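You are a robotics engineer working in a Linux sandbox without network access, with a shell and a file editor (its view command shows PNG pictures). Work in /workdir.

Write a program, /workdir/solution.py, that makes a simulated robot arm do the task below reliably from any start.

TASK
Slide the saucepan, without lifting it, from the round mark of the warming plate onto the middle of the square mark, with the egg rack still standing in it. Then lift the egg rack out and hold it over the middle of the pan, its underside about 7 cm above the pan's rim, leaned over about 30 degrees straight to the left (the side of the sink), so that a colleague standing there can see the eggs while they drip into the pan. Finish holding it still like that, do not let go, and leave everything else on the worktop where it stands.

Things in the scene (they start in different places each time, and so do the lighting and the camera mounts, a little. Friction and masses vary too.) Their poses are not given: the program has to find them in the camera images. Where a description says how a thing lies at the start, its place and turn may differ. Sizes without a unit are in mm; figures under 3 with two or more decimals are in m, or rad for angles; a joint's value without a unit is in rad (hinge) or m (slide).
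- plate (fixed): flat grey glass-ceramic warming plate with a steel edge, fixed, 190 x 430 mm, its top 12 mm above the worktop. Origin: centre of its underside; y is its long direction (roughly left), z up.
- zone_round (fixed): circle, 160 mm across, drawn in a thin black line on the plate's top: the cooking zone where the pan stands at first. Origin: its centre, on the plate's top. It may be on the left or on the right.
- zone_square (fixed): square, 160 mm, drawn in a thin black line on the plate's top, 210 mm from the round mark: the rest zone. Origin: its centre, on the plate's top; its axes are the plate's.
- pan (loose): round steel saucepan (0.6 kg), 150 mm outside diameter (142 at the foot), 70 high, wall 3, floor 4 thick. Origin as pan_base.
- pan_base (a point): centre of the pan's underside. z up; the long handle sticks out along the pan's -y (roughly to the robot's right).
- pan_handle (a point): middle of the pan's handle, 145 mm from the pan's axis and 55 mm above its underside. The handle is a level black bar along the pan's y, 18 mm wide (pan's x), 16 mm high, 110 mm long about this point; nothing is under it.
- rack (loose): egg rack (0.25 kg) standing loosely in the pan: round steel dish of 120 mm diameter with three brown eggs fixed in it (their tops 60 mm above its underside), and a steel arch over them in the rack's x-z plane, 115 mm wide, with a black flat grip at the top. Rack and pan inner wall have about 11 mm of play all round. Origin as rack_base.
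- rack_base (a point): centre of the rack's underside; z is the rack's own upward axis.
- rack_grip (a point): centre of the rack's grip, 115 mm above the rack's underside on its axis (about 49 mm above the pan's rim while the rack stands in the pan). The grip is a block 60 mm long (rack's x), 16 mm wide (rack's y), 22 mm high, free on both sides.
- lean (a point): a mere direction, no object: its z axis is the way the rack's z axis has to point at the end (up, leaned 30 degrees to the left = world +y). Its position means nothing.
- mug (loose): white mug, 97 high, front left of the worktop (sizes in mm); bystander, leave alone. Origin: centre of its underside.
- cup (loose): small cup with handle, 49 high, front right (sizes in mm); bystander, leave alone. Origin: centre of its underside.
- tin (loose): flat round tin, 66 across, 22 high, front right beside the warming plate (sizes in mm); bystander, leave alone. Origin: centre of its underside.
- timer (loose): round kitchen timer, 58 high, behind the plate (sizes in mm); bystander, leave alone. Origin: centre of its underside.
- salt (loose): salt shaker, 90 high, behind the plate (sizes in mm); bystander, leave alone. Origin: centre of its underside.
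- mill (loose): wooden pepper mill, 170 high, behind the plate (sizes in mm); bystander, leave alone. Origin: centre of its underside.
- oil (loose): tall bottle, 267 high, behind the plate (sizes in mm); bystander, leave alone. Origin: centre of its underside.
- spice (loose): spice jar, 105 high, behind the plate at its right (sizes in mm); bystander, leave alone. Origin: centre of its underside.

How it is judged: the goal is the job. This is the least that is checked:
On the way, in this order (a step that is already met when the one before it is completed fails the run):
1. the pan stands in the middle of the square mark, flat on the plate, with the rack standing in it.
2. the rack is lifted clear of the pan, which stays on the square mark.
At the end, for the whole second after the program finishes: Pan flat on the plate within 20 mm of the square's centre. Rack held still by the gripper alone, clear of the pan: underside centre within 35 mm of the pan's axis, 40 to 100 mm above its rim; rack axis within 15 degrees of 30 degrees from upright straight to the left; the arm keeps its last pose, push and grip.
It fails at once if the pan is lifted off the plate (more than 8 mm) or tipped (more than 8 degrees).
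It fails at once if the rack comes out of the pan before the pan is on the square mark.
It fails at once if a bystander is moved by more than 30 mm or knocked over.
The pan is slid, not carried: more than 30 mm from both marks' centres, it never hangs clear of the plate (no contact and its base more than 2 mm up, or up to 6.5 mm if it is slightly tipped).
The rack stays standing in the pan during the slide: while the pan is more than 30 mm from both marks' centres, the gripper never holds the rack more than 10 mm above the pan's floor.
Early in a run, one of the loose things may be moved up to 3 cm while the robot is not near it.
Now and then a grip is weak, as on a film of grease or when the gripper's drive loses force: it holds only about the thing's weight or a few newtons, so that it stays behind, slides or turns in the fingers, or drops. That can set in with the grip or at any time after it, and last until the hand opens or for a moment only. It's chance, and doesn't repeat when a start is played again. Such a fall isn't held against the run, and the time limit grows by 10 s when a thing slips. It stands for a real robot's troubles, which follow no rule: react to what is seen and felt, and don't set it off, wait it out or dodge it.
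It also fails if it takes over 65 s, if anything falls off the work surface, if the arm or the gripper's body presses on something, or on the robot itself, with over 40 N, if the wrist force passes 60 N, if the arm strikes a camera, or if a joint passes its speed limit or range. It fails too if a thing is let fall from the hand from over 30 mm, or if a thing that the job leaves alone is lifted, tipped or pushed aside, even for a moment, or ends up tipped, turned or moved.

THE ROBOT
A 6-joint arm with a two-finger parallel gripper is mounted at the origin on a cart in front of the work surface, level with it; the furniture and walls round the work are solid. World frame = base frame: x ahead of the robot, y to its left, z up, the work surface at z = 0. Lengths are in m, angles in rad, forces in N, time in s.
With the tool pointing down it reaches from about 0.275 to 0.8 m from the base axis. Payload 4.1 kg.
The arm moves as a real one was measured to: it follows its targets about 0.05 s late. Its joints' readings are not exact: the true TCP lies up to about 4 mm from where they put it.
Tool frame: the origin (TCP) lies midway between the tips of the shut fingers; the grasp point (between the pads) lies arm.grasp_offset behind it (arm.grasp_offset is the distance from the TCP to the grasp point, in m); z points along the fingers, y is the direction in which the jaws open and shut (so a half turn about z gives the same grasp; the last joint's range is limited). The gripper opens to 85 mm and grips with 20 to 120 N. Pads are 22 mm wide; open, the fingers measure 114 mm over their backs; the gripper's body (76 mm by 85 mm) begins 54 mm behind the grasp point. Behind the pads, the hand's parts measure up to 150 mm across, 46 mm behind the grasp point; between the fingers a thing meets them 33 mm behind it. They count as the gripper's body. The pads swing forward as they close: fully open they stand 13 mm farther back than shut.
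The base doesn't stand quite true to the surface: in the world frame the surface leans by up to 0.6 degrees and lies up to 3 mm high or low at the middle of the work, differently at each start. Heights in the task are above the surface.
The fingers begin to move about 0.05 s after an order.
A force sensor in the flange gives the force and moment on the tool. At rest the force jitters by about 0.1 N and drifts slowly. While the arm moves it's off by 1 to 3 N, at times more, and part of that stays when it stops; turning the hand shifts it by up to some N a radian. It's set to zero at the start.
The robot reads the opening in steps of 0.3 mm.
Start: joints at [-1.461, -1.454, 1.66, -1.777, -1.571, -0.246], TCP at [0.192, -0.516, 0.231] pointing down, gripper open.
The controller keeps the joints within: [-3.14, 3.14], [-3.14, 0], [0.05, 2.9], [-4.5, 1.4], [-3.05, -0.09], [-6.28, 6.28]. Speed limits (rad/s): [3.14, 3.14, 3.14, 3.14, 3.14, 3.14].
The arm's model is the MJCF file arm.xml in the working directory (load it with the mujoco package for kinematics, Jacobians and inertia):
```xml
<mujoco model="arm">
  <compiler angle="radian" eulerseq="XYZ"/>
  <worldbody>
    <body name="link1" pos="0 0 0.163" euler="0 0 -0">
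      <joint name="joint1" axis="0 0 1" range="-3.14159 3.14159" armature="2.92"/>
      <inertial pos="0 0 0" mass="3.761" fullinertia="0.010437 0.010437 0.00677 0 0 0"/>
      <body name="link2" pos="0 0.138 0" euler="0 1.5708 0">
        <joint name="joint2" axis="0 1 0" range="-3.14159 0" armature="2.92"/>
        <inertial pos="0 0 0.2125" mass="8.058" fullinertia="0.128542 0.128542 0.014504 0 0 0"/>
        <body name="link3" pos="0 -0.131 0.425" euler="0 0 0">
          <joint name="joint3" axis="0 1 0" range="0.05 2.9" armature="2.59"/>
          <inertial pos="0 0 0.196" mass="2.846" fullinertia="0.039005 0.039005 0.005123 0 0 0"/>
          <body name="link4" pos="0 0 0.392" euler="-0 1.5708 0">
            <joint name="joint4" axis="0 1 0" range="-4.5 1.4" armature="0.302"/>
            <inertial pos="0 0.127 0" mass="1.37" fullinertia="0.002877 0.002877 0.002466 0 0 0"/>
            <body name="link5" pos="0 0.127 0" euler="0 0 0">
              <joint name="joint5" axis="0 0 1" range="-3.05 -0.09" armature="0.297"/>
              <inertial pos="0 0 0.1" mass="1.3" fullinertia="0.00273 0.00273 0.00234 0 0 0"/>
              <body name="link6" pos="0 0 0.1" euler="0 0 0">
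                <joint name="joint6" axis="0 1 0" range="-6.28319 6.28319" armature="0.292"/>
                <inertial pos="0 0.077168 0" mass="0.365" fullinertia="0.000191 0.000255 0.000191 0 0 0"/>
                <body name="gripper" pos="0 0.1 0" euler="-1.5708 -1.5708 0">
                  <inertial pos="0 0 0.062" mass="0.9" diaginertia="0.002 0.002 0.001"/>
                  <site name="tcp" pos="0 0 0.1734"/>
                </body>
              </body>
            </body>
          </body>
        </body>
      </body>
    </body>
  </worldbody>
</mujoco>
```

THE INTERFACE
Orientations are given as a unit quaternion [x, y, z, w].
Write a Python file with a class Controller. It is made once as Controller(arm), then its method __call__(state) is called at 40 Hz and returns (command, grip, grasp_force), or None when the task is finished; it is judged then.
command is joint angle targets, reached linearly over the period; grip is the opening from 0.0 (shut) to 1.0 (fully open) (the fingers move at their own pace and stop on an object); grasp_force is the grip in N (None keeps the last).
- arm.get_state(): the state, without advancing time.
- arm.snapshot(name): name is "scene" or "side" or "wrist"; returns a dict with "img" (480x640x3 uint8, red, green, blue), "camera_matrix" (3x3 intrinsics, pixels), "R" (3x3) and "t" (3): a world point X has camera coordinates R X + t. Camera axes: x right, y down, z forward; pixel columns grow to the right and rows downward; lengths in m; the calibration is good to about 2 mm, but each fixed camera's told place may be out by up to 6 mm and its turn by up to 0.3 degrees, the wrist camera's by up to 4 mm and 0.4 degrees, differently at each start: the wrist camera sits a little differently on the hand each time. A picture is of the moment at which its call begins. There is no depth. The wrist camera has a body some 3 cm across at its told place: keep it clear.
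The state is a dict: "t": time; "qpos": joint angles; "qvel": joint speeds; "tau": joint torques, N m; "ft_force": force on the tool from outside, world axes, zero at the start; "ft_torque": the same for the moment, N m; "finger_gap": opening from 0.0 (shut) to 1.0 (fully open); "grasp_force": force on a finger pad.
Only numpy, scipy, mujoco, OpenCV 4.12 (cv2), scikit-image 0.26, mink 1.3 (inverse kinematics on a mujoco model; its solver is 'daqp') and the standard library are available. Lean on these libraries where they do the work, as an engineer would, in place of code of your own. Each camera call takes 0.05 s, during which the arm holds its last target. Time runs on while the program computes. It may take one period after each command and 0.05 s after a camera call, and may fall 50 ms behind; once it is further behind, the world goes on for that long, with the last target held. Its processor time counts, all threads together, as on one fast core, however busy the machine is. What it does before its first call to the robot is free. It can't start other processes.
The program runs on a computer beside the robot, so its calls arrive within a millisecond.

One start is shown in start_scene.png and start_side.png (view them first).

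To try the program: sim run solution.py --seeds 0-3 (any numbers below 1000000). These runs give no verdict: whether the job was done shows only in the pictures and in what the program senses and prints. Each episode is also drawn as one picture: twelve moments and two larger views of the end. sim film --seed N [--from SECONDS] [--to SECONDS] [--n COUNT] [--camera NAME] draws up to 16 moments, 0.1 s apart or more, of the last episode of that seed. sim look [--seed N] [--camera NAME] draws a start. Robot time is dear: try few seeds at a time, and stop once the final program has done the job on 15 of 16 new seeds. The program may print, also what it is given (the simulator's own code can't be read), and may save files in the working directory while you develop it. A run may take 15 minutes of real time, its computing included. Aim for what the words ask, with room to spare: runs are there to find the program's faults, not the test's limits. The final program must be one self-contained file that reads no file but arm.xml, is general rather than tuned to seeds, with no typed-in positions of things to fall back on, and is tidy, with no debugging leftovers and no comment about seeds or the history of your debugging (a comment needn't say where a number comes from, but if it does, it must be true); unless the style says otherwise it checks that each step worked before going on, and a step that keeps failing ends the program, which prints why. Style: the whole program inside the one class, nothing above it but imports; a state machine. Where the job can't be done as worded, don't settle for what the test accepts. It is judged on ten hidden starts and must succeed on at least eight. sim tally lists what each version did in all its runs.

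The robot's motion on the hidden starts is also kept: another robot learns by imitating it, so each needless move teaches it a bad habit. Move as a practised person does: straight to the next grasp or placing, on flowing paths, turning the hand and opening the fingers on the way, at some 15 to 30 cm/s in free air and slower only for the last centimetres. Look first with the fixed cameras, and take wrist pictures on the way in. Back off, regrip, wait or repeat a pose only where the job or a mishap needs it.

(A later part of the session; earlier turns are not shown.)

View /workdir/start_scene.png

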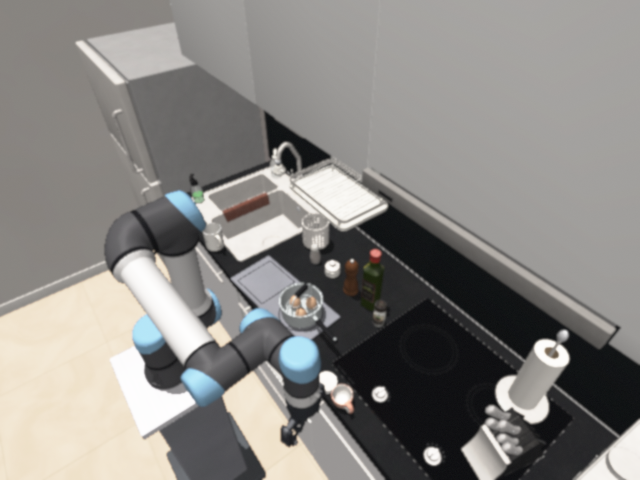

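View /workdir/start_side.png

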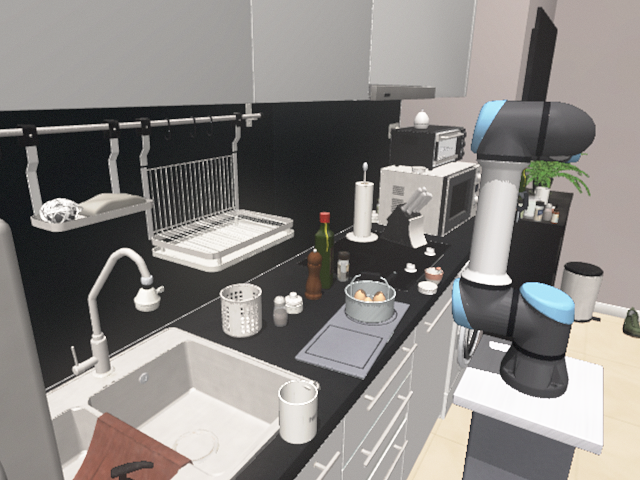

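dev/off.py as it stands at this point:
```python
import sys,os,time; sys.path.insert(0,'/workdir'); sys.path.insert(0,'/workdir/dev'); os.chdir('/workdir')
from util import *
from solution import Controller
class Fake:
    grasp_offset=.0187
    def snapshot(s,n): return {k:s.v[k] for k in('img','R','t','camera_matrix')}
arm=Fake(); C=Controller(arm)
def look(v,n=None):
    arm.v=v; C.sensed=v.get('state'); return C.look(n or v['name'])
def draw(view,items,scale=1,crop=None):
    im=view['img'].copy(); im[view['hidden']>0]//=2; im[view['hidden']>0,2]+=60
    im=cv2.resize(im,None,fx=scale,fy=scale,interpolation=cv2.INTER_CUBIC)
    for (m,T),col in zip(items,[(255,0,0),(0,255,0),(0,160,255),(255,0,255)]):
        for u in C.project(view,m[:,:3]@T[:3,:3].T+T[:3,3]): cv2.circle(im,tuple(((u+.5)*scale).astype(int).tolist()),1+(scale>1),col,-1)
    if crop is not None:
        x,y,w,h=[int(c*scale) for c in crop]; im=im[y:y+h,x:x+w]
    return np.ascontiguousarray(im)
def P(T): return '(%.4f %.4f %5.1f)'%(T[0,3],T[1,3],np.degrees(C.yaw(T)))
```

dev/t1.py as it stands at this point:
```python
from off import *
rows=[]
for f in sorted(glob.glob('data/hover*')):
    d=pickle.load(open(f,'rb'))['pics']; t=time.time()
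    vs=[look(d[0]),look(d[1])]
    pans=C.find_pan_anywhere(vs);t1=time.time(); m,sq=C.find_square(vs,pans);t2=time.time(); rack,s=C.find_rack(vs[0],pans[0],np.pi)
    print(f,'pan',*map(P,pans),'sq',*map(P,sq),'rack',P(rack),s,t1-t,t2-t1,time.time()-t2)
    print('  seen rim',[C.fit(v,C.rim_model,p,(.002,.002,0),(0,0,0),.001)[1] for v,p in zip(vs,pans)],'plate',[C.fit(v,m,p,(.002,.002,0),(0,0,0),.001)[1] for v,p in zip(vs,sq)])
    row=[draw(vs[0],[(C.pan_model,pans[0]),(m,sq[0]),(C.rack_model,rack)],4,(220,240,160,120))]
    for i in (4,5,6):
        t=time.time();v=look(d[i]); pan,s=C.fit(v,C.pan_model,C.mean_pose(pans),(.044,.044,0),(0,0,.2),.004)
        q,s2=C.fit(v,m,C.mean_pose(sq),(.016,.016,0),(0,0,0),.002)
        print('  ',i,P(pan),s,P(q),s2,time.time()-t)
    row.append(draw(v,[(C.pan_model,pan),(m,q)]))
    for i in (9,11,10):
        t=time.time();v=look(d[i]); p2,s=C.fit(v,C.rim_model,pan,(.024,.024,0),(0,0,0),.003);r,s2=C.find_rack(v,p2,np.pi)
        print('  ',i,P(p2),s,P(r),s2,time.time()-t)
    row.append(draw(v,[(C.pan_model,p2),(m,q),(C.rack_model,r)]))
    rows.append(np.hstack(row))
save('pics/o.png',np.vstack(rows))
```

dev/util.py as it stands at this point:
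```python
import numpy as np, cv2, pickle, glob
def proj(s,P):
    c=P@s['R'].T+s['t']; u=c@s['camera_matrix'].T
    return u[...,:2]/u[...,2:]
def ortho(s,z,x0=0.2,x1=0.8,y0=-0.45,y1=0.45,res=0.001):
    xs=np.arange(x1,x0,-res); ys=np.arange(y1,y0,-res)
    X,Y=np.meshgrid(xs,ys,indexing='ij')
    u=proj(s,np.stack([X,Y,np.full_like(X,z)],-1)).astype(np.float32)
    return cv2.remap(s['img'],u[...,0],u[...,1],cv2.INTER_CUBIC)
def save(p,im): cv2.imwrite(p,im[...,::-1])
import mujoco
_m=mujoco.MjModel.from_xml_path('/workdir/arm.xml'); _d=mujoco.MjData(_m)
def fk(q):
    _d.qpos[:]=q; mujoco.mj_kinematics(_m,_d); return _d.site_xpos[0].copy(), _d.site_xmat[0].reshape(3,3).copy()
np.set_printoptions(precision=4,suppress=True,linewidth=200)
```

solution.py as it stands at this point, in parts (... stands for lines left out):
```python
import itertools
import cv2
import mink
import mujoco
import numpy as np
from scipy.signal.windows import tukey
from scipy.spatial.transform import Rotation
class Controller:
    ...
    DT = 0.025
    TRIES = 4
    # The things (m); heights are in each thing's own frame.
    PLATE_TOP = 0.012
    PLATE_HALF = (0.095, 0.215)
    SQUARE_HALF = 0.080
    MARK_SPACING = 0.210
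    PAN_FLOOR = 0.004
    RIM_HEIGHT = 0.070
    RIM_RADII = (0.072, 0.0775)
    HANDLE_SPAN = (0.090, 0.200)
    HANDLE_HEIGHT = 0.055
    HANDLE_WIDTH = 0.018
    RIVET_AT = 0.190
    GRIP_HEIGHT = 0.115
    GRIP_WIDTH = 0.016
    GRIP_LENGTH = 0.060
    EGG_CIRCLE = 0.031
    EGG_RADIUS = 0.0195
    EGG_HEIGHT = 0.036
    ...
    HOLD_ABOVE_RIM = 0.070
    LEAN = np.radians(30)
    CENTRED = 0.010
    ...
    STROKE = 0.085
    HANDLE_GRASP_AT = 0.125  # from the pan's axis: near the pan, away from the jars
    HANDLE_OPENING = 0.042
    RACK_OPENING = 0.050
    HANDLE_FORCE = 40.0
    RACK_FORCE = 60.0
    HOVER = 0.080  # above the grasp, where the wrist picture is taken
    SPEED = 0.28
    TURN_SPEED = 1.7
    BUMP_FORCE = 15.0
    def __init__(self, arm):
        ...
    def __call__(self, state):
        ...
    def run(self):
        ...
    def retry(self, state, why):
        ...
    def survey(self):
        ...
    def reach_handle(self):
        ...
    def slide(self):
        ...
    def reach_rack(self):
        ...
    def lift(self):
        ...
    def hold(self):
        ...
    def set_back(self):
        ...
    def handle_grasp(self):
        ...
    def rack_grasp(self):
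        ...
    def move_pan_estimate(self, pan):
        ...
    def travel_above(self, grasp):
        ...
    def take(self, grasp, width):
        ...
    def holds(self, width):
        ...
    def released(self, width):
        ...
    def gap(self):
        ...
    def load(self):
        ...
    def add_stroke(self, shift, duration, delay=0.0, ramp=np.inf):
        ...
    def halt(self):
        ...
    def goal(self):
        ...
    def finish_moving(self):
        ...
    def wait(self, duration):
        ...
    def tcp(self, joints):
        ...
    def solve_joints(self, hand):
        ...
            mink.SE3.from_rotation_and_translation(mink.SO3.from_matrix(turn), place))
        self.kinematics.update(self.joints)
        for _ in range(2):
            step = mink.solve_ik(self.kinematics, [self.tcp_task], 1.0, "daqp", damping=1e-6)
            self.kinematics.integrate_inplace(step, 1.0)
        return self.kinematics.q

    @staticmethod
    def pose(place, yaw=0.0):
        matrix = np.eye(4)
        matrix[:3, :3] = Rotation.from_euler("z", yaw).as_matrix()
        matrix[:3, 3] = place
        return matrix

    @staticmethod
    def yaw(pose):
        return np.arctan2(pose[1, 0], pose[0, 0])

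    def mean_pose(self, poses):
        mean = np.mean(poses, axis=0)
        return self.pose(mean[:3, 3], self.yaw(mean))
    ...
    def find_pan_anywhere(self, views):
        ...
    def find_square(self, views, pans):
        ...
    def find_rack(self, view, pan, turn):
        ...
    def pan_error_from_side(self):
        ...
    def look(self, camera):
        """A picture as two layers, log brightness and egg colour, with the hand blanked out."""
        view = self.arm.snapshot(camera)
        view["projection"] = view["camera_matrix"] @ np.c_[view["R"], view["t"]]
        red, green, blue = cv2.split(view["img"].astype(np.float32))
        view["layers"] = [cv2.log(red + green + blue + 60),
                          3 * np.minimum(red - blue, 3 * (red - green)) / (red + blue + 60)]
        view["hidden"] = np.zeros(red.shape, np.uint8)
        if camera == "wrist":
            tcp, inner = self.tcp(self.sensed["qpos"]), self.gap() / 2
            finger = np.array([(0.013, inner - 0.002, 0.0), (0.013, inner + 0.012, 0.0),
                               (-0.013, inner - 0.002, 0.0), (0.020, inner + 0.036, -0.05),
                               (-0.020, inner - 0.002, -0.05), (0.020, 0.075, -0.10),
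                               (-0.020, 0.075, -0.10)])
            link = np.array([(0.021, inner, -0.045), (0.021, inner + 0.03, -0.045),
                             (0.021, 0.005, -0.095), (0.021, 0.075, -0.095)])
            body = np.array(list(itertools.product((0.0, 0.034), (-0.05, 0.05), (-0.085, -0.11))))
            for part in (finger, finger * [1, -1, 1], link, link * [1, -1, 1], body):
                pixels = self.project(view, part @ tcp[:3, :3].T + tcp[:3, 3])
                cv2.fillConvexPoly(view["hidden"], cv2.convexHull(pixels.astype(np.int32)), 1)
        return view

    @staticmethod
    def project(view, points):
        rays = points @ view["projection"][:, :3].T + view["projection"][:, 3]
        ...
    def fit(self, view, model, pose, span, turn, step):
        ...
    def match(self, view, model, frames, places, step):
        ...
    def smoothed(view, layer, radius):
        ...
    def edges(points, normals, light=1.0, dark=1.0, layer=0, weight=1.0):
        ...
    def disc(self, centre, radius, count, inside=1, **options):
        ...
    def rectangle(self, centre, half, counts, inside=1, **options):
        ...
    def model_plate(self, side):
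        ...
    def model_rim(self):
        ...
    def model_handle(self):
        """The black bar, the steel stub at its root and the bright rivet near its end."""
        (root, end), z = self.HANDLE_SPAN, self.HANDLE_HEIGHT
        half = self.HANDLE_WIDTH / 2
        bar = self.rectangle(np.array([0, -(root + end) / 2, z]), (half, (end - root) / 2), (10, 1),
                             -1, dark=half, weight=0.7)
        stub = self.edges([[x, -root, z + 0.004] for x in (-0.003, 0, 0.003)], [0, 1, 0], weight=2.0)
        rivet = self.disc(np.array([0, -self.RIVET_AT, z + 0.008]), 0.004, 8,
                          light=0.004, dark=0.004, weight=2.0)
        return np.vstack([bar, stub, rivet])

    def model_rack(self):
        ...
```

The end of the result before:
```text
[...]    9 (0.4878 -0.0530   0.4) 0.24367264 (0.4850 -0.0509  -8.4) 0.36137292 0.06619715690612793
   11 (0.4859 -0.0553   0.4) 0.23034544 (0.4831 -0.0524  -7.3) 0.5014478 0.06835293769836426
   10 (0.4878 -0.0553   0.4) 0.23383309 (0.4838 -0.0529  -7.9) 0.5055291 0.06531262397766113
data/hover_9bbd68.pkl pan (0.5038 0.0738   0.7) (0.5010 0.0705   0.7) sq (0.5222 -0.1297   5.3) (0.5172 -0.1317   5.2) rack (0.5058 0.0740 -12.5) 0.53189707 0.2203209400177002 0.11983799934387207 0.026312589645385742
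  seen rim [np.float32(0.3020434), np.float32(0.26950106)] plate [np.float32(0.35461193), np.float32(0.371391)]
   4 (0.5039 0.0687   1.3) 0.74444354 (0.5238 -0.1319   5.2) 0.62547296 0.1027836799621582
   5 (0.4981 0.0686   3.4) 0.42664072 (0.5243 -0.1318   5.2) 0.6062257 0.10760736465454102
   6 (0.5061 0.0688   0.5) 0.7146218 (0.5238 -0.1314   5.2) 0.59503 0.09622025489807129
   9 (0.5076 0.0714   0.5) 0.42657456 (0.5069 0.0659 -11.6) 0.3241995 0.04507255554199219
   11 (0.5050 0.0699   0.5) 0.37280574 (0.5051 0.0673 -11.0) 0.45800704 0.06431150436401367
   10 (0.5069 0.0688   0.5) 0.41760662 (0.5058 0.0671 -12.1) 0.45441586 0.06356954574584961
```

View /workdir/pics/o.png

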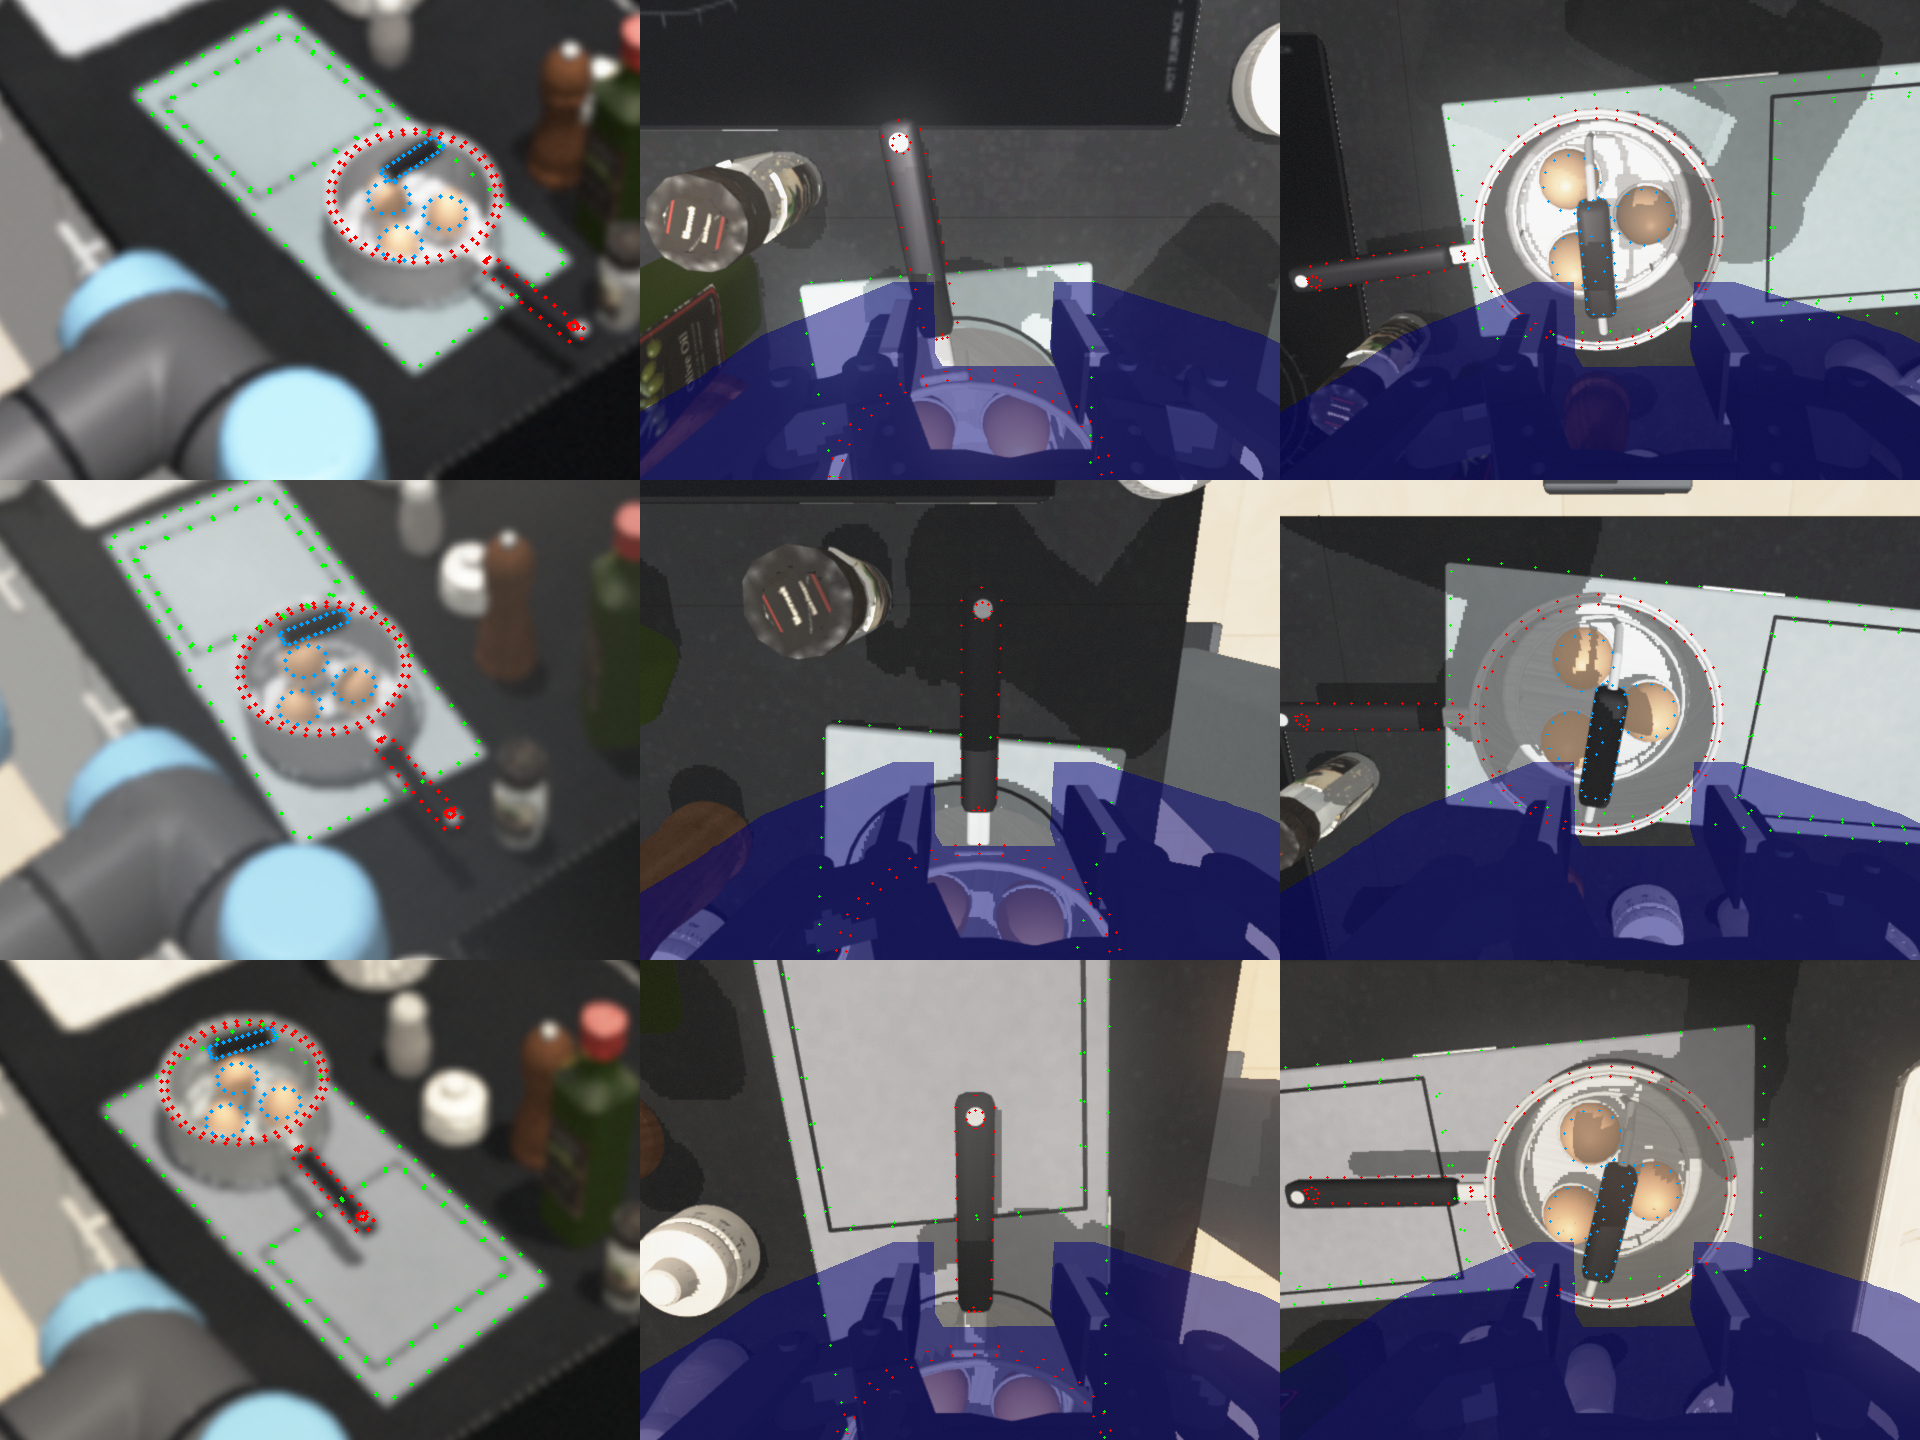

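```bash
cd /workdir; export OMP_NUM_THREADS=1 OPENBLAS_NUM_THREADS=1; cat > dev/t3.py <<'E'
from off import *
from scipy.optimize import least_squares
from scipy.spatial.transform import Rotation as Rot
G={'3b':(.568,-.116,9.5),'97':(.484,-.057,.4),'9b':(.506,.069,.5)}
for f in sorted(glob.glob('data/hover*')):
    d=pickle.load(open(f,'rb'))['pics']; g=G[f[11:13]]; T=C.pose([g[0],g[1],.012],np.radians(g[2]))
    r0=(T@[0,-.195,.063,1])[:3]
    for grp in ((3,4,5,6),(9,10)):
        A=[];b=[]
        for i in grp:
            v=d[i]; u=proj(v,r0); 
            if not(3<u[0]<636 and 3<u[1]<476): continue
            gr=v['img'].mean(2).astype(np.float32); m=np.zeros(gr.shape,np.uint8); cv2.circle(m,tuple(u.astype(int).tolist()),22,1,-1)
            th=cv2.morphologyEx(gr,cv2.MORPH_TOPHAT,np.ones((25,25),np.uint8))*m
            sm=cv2.GaussianBlur(th,(0,0),3); y,x=np.unravel_index(sm.argmax(),sm.shape)
            n,l,st,c=cv2.connectedComponentsWithStats((th>th[y,x]/2).astype(np.uint8)); uv=c[l[y,x]]
            o=-v['R'].T@v['t']; r=v['R'].T@np.linalg.inv(v['camera_matrix'])@[*uv,1]; r/=np.linalg.norm(r)
            print('   ',i,'at z=.075',o+r*(.075-o[2])/r[2],o,st[l[y,x],2:])
            M=np.eye(3)-np.outer(r,r); A.append(M);b.append(M@o)
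        if len(A)>1: print(f,'rivet',np.linalg.lstsq(np.vstack(A),np.hstack(b),rcond=None)[0])
    for i in (5,9,10,11):
        v=look(d[i]); v['hidden'][:]=0
        p,s=C.fit(v,C.rim_model,T,(.012,.012,.012),(0,0,0),.002); print('  rim',i,p[:3,3],s)
    for i in (10,11):
        v=look(d[i]); v['hidden'][:]=0
        p,s=C.fit(v,C.model_handle(),T,(.012,.012,.012),(0,0,.02),.002); print('  handle',i,p[:3,3],s)
    for i in (5,6):
        v=look(d[i]); v['hidden'][:]=0
        p,s=C.fit(v,C.model_handle(),T,(.012,.012,.012),(0,0,.02),.002); print('  handle',i,p[:3,3],s)
d=pickle.load(open('data/hover_9bbd68.pkl','rb'))['pics']
im=np.hstack([cv2.resize(d[1]['img'][265:355,295:415],None,fx=7,fy=7,interpolation=cv2.INTER_CUBIC)[:600],cv2.resize(d[10]['img'][150:350,0:260],None,fx=3,fy=3,interpolation=cv2.INTER_CUBIC)])
save('pics/o.png',im)
E
python dev/t3.py
```

View /workdir/pics/o.png

```text
    3 at z=.075 [ 0.6044 -0.302   0.075 ] [ 0.4482 -0.416   0.3548] [ 20  14 202]
    4 at z=.075 [ 0.6037 -0.3038  0.075 ] [ 0.5482 -0.3407  0.3457] [ 18  16 209]
    5 at z=.075 [ 0.6025 -0.3052  0.075 ] [ 0.5764 -0.3195  0.3432] [ 14  15 175]
    6 at z=.075 [ 0.6022 -0.3053  0.075 ] [ 0.5763 -0.3195  0.2729] [ 20  21 323]
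data/hover_3b702e.pkl rivet [ 0.6017 -0.3051  0.0812]
    9 at z=.075 [ 0.5985 -0.309   0.075 ] [ 0.5013 -0.1699  0.3432] [ 18  23 281]
    10 at z=.075 [ 0.6013 -0.3112  0.075 ] [ 0.4915 -0.1164  0.3432] [ 13  13 131]
data/hover_3b702e.pkl rivet [ 0.5954 -0.3029  0.0866]
  rim 5 [ 0.5705 -0.11    0.015 ] 0.37063122
  rim 9 [ 0.57   -0.1126  0.012 ] 0.41949776
  rim 10 [ 0.568  -0.116   0.0135] 0.4807217
  rim 11 [ 0.5674 -0.1156  0.0135] 0.48608112
  handle 10 [ 0.5654 -0.1241  0.0135] 0.38807118
  handle 11 [ 0.5612 -0.1098  0.011 ] 0.41705653
  handle 5 [ 0.5723 -0.1193  0.0185] 0.538316
  handle 6 [ 0.5712 -0.119   0.016 ] 0.48216832
    3 at z=.075 [ 0.481  -0.2486  0.075 ] [ 0.3953 -0.3782  0.3548] [ 13  12 115]
    4 at z=.075 [ 0.4814 -0.2511  0.075 ] [ 0.4711 -0.2856  0.3457] [ 14  13 147]
    5 at z=.075 [ 0.4816 -0.2517  0.075 ] [ 0.4924 -0.2595  0.3432] [ 14  15 161]
    6 at z=.075 [ 0.481  -0.2514  0.075 ] [ 0.4923 -0.2595  0.2731] [ 19  20 292]
data/hover_97d729.pkl rivet [ 0.481  -0.2513  0.0787]
    9 at z=.075 [ 0.4878 -0.2565  0.075 ] [ 0.4173 -0.1099  0.3432] [ 14  15 166]
    10 at z=.075 [ 0.4891 -0.2575  0.075 ] [ 0.4075 -0.0564  0.3432] [ 8 12 81]
data/hover_97d729.pkl rivet [ 0.4868 -0.2532  0.0808]
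  rim 5 [ 0.4815 -0.053   0.016 ] 0.4435346
  rim 9 [ 0.485  -0.0565  0.0195] 0.32606485
  rim 10 [ 0.4855 -0.057   0.0195] 0.31828868
  rim 11 [ 0.4855 -0.0565  0.019 ] 0.30607173
  handle 10 [ 0.4882 -0.065   0.0155] 0.45255223
  handle 11 [ 0.4729 -0.0641  0.005 ] 0.5571016
  handle 5 [ 0.4834 -0.0625  0.0185] 0.6160833
  handle 6 [ 0.4817 -0.061   0.0165] 0.63309515
    3 at z=.075 [ 0.5073 -0.1199  0.075 ] [ 0.4104 -0.3044  0.3548] [11 11 81]
    4 at z=.075 [ 0.5081 -0.122   0.075 ] [ 0.4931 -0.1781  0.3457] [ 14  13 136]
    5 at z=.075 [ 0.5084 -0.1227  0.075 ] [ 0.5164 -0.1425  0.3432] [ 14  14 154]
    6 at z=.075 [ 0.5081 -0.1223  0.075 ] [ 0.5163 -0.1425  0.2731] [ 19  19 276]
data/hover_9bbd68.pkl rivet [ 0.5078 -0.1223  0.0773]
    9 at z=.075 [ 0.5115 -0.1291  0.075 ] [0.4413 0.0071 0.3432] [ 14  15 162]
    10 at z=.075 [ 0.5111 -0.1311  0.075 ] [0.4315 0.0606 0.3432] [ 13  13 134]
data/hover_9bbd68.pkl rivet [ 0.5088 -0.1246  0.0841]
  rim 5 [0.5039 0.076  0.0135] 0.32175255
  rim 9 [0.5055 0.0695 0.0175] 0.42691106
  rim 10 [0.505  0.0695 0.0165] 0.4570861
  rim 11 [0.505  0.0695 0.0175] 0.41264737
  handle 10 [0.5069 0.0615 0.016 ] 0.76541287
  handle 11 [0.5087 0.0585 0.006 ] 0.7799671
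  handle 5 [0.5041 0.067  0.015 ] 0.7128948
  handle 6 [0.5072 0.0665 0.017 ] 0.7243344
```

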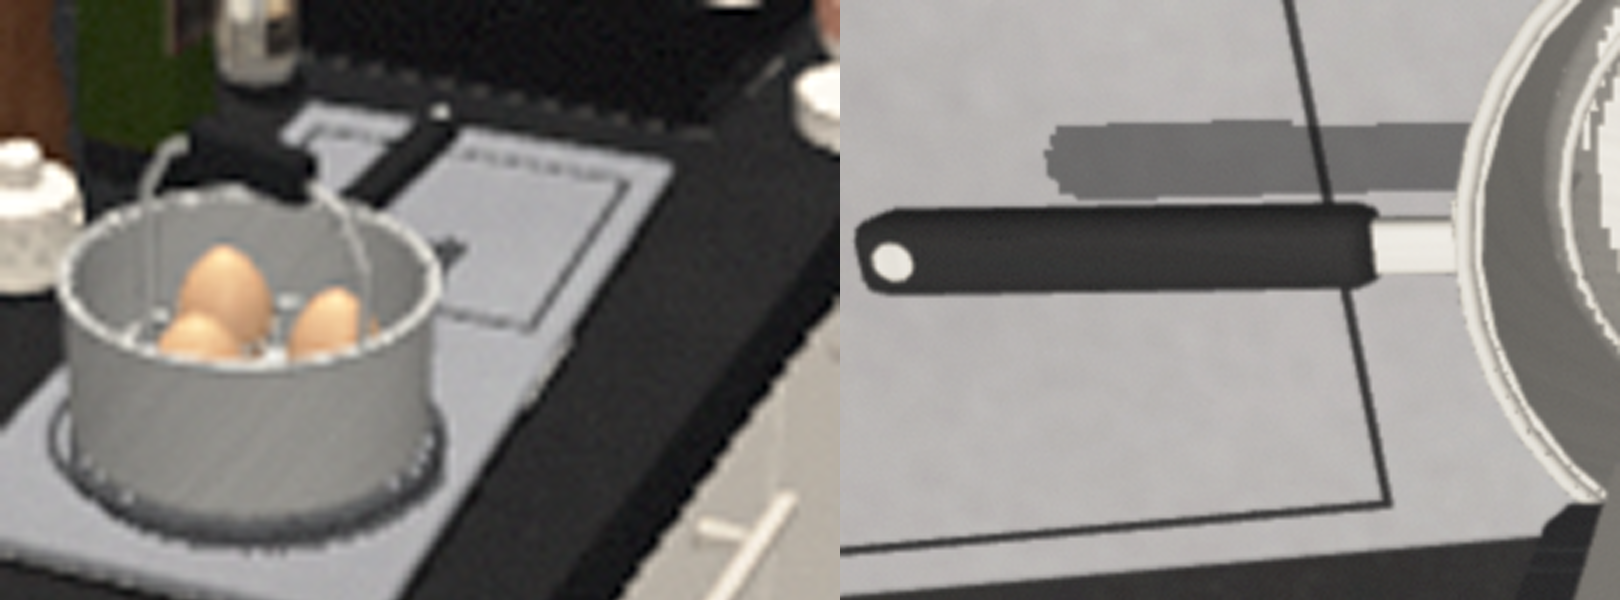

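```bash
cd /workdir; python - <<'E'
s=open('solution.py').read()
s=s.replace("RIM_RADII = (0.072, 0.0775)","RIM_RADII = (0.0725, 0.078)").replace("HANDLE_SPAN = (0.090, 0.200)","HANDLE_SPAN = (0.098, 0.207)").replace("RIVET_AT = 0.190","RIVET_AT = 0.198").replace("z + 0.008]), 0.004, 8","z + 0.009]), 0.0043, 8")
a=s.index('        if camera == "wrist":'); b=s.index("    @staticmethod\n    def project")
s=s[:a]+'''        if camera == "wrist":
            tcp = self.tcp(self.sensed["qpos"])
            for corners in self.hand_parts():
                pixels = self.project(view, corners @ tcp[:3, :3].T + tcp[:3, 3])
                cv2.fillConvexPoly(view["hidden"], cv2.convexHull(pixels.astype(np.int32)), 1)
        return view

    def hand_parts(self):
        """Corners, in the tool frame, of convex pieces that cover the hand."""
        inner = self.gap() / 2 - 0.001
        pad = list(itertools.product((-0.012, 0.012), (inner, inner + 0.016), (-0.003, -0.05)))
        link = [*itertools.product((-0.015, 0.015), (inner + 0.003, inner + 0.036), (-0.048,)),
                *itertools.product((-0.019, 0.019), (0.012, 0.072), (-0.095,))]
        body = list(itertools.product((0.0, 0.031), (-0.05, 0.05), (-0.097, -0.11)))
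        return [np.multiply(part, [1, side, 1]) for part in (pad, link, body) for side in (1, -1)]

'''+s[b:]
open('solution.py','w').write(s)
E
export OMP_NUM_THREADS=1 OPENBLAS_NUM_THREADS=1; python dev/t1.py
```

View /workdir/pics/o.png

```text
data/hover_3b702e.pkl pan (0.5669 -0.1106   7.2) (0.5560 -0.0930   7.2) sq (0.5540 0.1022   4.2) (0.5447 0.1135   4.1) rack (0.5633 -0.1130   5.6) 0.54477113 0.11633968353271484 0.07448720932006836 0.03577089309692383
  seen rim [np.float32(0.32799274), np.float32(0.30662113)] plate [np.float32(0.38749522), np.float32(0.4442437)]
   4 (0.5723 -0.1080   8.9) 0.4397121 (0.5608 0.1017   4.2) 0.45086002 0.06188154220581055
   5 (0.5708 -0.1092   9.1) 0.46933106 (0.5594 0.1006   4.2) 0.40400302 0.09386634826660156
   6 (0.5676 -0.1092   9.8) 0.46242312 (0.5604 0.1002   4.2) 0.31170475 0.09650659561157227
   9 (0.5701 -0.1129   9.8) 0.47031406 (0.5665 -0.1142   4.3) 0.46772015 0.06143665313720703
   11 (0.5679 -0.1156   9.8) 0.55006266 (0.5636 -0.1162   5.4) 0.47238064 0.06746363639831543
   10 (0.5680 -0.1159   9.8) 0.5066836 (0.5655 -0.1164   3.7) 0.46337986 0.061746835708618164
data/hover_97d729.pkl pan (0.4828 -0.0477  -1.1) (0.4770 -0.0415  -1.1) sq (0.5114 0.1561  -5.6) (0.5033 0.1594  -6.2) rack (0.4804 -0.0467  -9.9) 0.5109331 0.2413017749786377 0.10467696189880371 0.036431312561035156
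  seen rim [np.float32(0.2470141), np.float32(0.2539685)] plate [np.float32(0.38086206), np.float32(0.4325735)]
   4 (0.4812 -0.0512   0.0) 0.59233165 (0.5104 0.1479  -5.9) 0.46937168 0.06855607032775879
   5 (0.4797 -0.0521   0.6) 0.5514397 (0.5109 0.1483  -5.9) 0.47890753 0.08760333061218262
   6 (0.4813 -0.0511   0.0) 0.57933277 (0.5129 0.1481  -5.9) 0.36597002 0.09939384460449219
   9 (0.4877 -0.0530   0.0) 0.26429662 (0.4855 -0.0509  -8.2) 0.3622719 0.056949615478515625
   11 (0.4880 -0.0556   0.0) 0.2611974 (0.4835 -0.0532  -8.2) 0.5123116 0.05976390838623047
   10 (0.4877 -0.0556   0.0) 0.28418013 (0.4837 -0.0532  -7.7) 0.4967912 0.059645652770996094
data/hover_9bbd68.pkl pan (0.5043 0.0775   0.7) (0.5015 0.0705   0.7) sq (0.5220 -0.1304   5.3) (0.5172 -0.1319   5.4) rack (0.5054 0.0742 -11.4) 0.5317564 0.23162031173706055 0.11575937271118164 0.037950754165649414
  seen rim [np.float32(0.2913305), np.float32(0.26386487)] plate [np.float32(0.35473573), np.float32(0.3716206)]
   4 (0.5054 0.0770   0.7) 0.65831953 (0.5237 -0.1318   5.3) 0.6366036 0.07990550994873047
   5 (0.5052 0.0760   0.9) 0.5261392 (0.5242 -0.1322   5.3) 0.63274914 0.1009061336517334
   6 (0.5049 0.0771   0.7) 0.56681764 (0.5241 -0.1312   5.3) 0.6199474 0.10585761070251465
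   9 (0.5061 0.0703   0.7) 0.4547508 (0.5059 0.0666 -13.6) 0.32494962 0.06168866157531738
   11 (0.5065 0.0685   0.7) 0.41264075 (0.5050 0.0675 -10.8) 0.44880927 0.05234956741333008
   10 (0.5062 0.0685   0.7) 0.45119727 (0.5083 0.0667 -10.8) 0.4548393 0.040247440338134766
```

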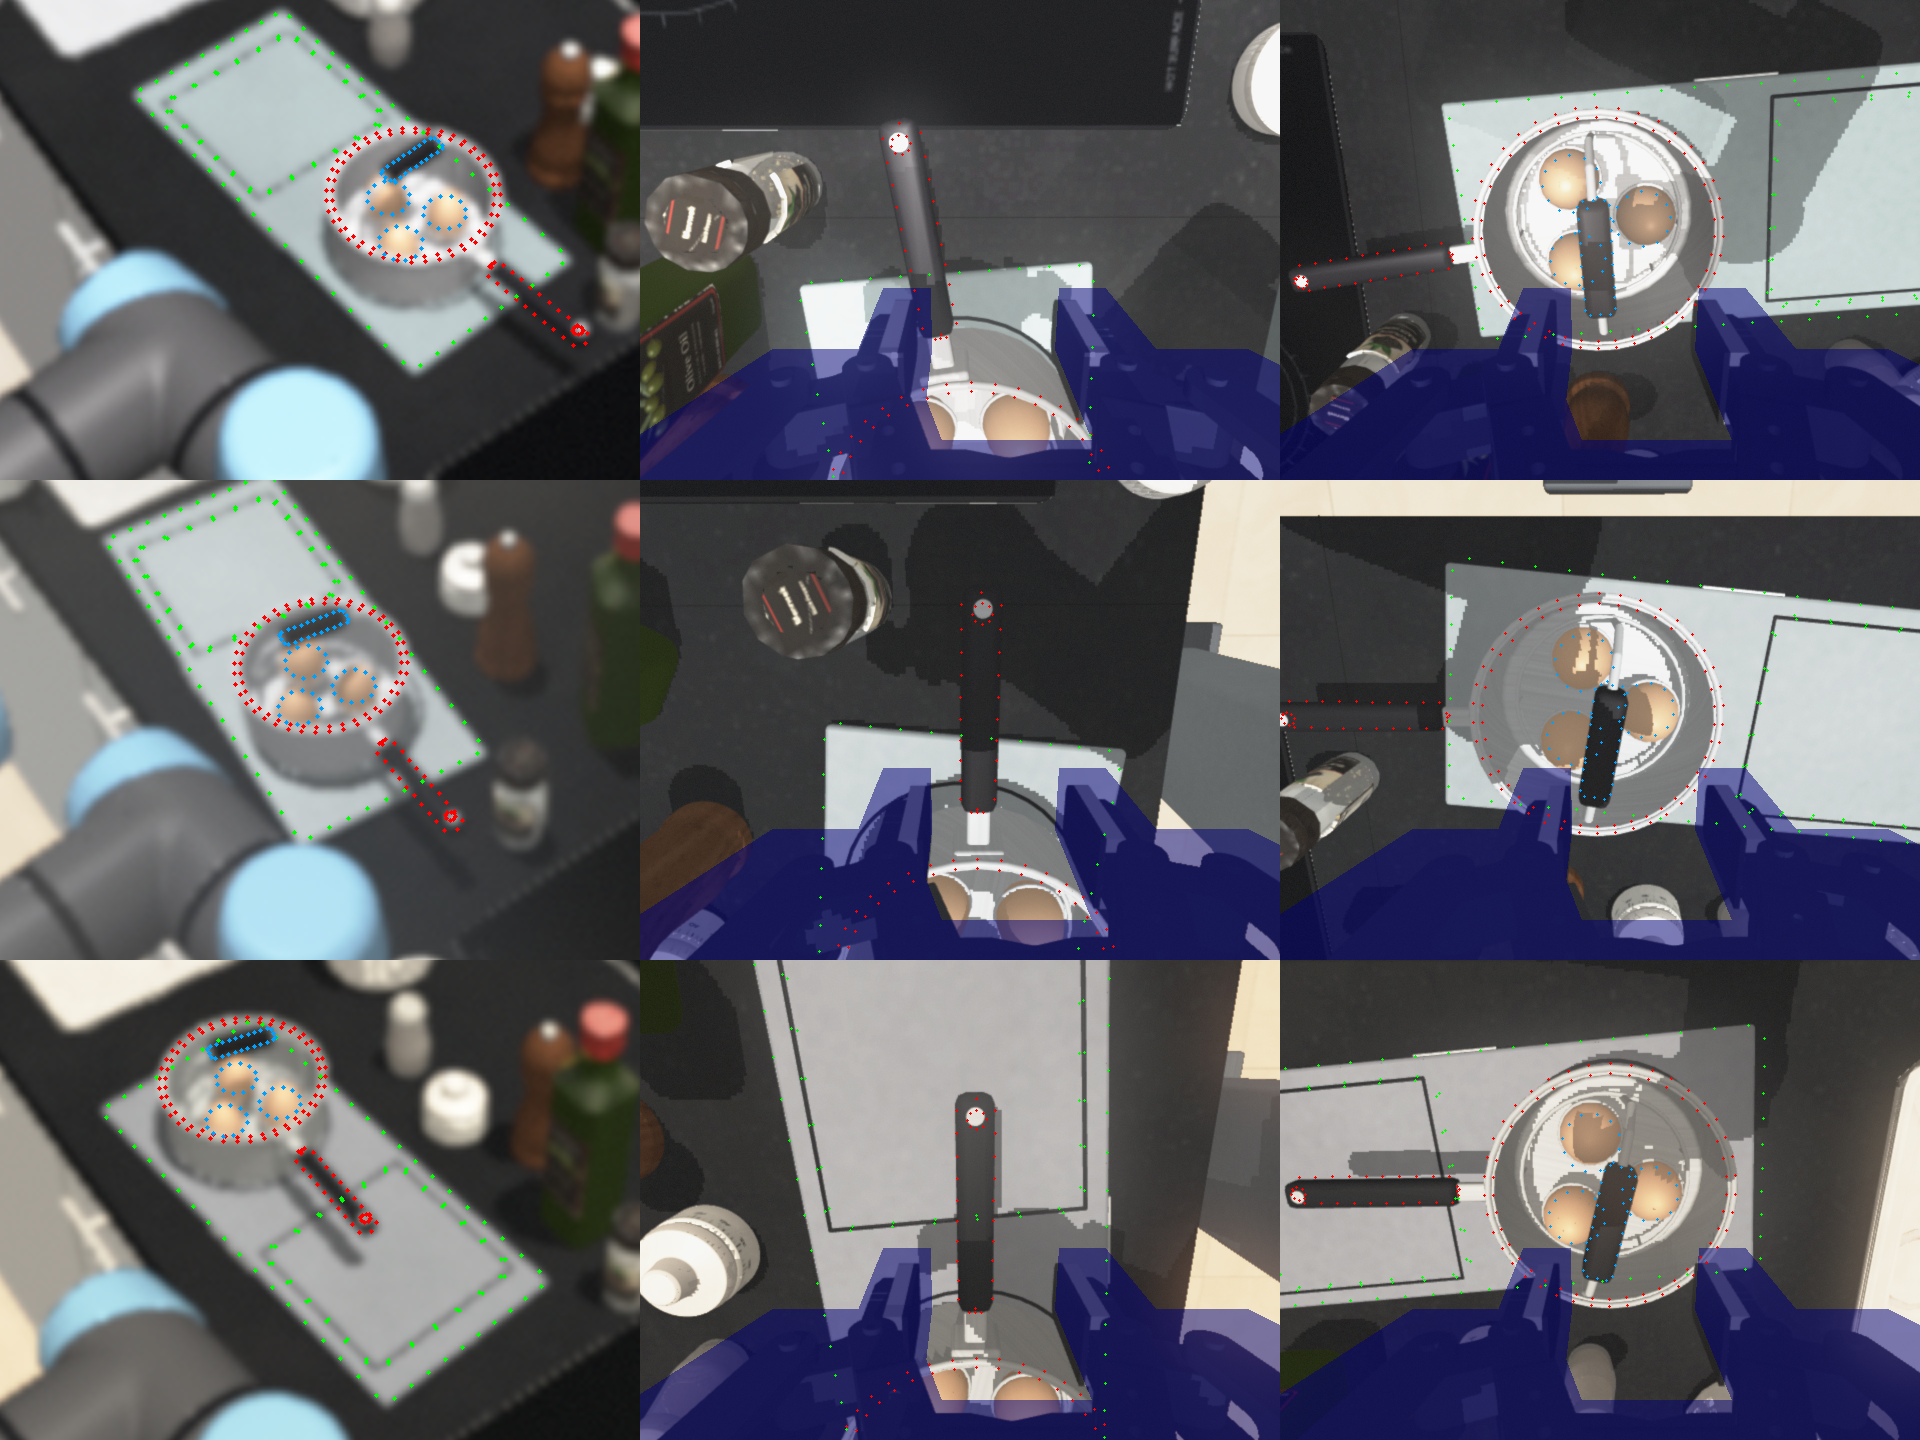

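```bash
cd /workdir; cat > dev/wrap.py <<'E'

import pickle, hashlib, time
Base=Controller
class Controller(Base):
    def __init__(self, arm):
        super().__init__(arm); self.L=[]; self.PICS=[]; self.FITS=[]; self.NAME=''
        for n in "survey reach_handle slide reach_rack lift hold set_back".split():
            def w(f=getattr(self,n),n=n):
                self.NAME=n; return (yield from f())
            setattr(self,n,w)
    def look(self,c):
        v=super().look(c); v['id']=len(self.PICS)
        self.PICS.append(dict({k:v[k] for k in('img','R','t','camera_matrix')},name=c,state=self.sensed,st=self.NAME,hand=self.hand.copy())); return v
    def fit(self,view,model,*a,**k):
        r=super().fit(view,model,*a,**k); self.FITS.append((view['id'],model,r[0],r[1])); return r
    def tamper(self,s,r): return r
    def __call__(self,s):
        r=super().__call__(s)
        if r is not None: r=self.tamper(s,r)
        self.L.append((s,r,self.hand.copy(),self.NAME))
        if r is None:
            h=hashlib.md5(self.PICS[0]['t'].tobytes()).hexdigest()[:6]
            extra=[dict(self.arm.snapshot(c),name=c,state=s,st='end') for c in('wrist','side')]
            pickle.dump(dict(pics=self.PICS+extra,log=self.L,fits=self.FITS,square=self.square,pan=self.pan,rack=self.rack,plate=self.plate_model,sqs=self.square_from_side),open(f'/workdir/data/run_{h}.pkl','wb'))
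            print(h,self.visits,'end state',self.NAME)
        return r
E
cat > dev/go.sh <<'E'
#!/bin/bash
cd /workdir; cat solution.py dev/wrap.py $2 > dev/logged.py; sim run dev/logged.py --seeds $1
E
chmod +x dev/go.sh; cat > dev/show.py <<'E'
import sys; from util import *
d=pickle.load(open(f'/workdir/data/run_{sys.argv[1]}.pkl','rb')); t0,t1,k=float(sys.argv[2]),float(sys.argv[3]),int(sys.argv[4])
last=None
for i,(s,r,h,n) in enumerate(d['log']):
    p,_=fk(s['qpos']); v=0 if last is None else np.linalg.norm(p-last[0])/(s['t']-last[1]); last=p,s['t']
    if t0<=s['t']<=t1 and i%k==0: print('%.3f %-12s'%(s['t'],n),p,'yaw %.0f ln %.0f v %.2f'%(*np.degrees(h[3:5]),v),s['ft_force'].round(1),s['ft_torque'].round(2),'gap %.1f F %.1f'%(s['finger_gap']*85,s['grasp_force']))
E
dev/go.sh 0-1
```

```text
seed 0: ran (11.75 s, 0.05 s of it while the program computed)
  peaks (forces smoothed over 0.04 s; joint_speed as a share of its limit): {'wrist_N': 4.43, 'joint_speed': 0.6}
  printed:
    97d729 {'survey': 1, 'reach_handle': 1, 'slide': 1, 'reach_rack': 1, 'lift': 1, 'hold': 1} end state hold
seed 1: ran (12.23 s, 0.06 s of it while the program computed)
  peaks (forces smoothed over 0.04 s; joint_speed as a share of its limit): {'wrist_N': 4.38, 'joint_speed': 0.58}
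  printed:
    9bbd68 {'survey': 1, 'reach_handle': 1, 'slide': 1, 'reach_rack': 1, 'lift': 1, 'hold': 1} end state hold
seed 0 drawn, picture: /workdir/pics/film_9_0.png
seed 1 drawn, picture: /workdir/pics/film_9_1.png
2 run
```

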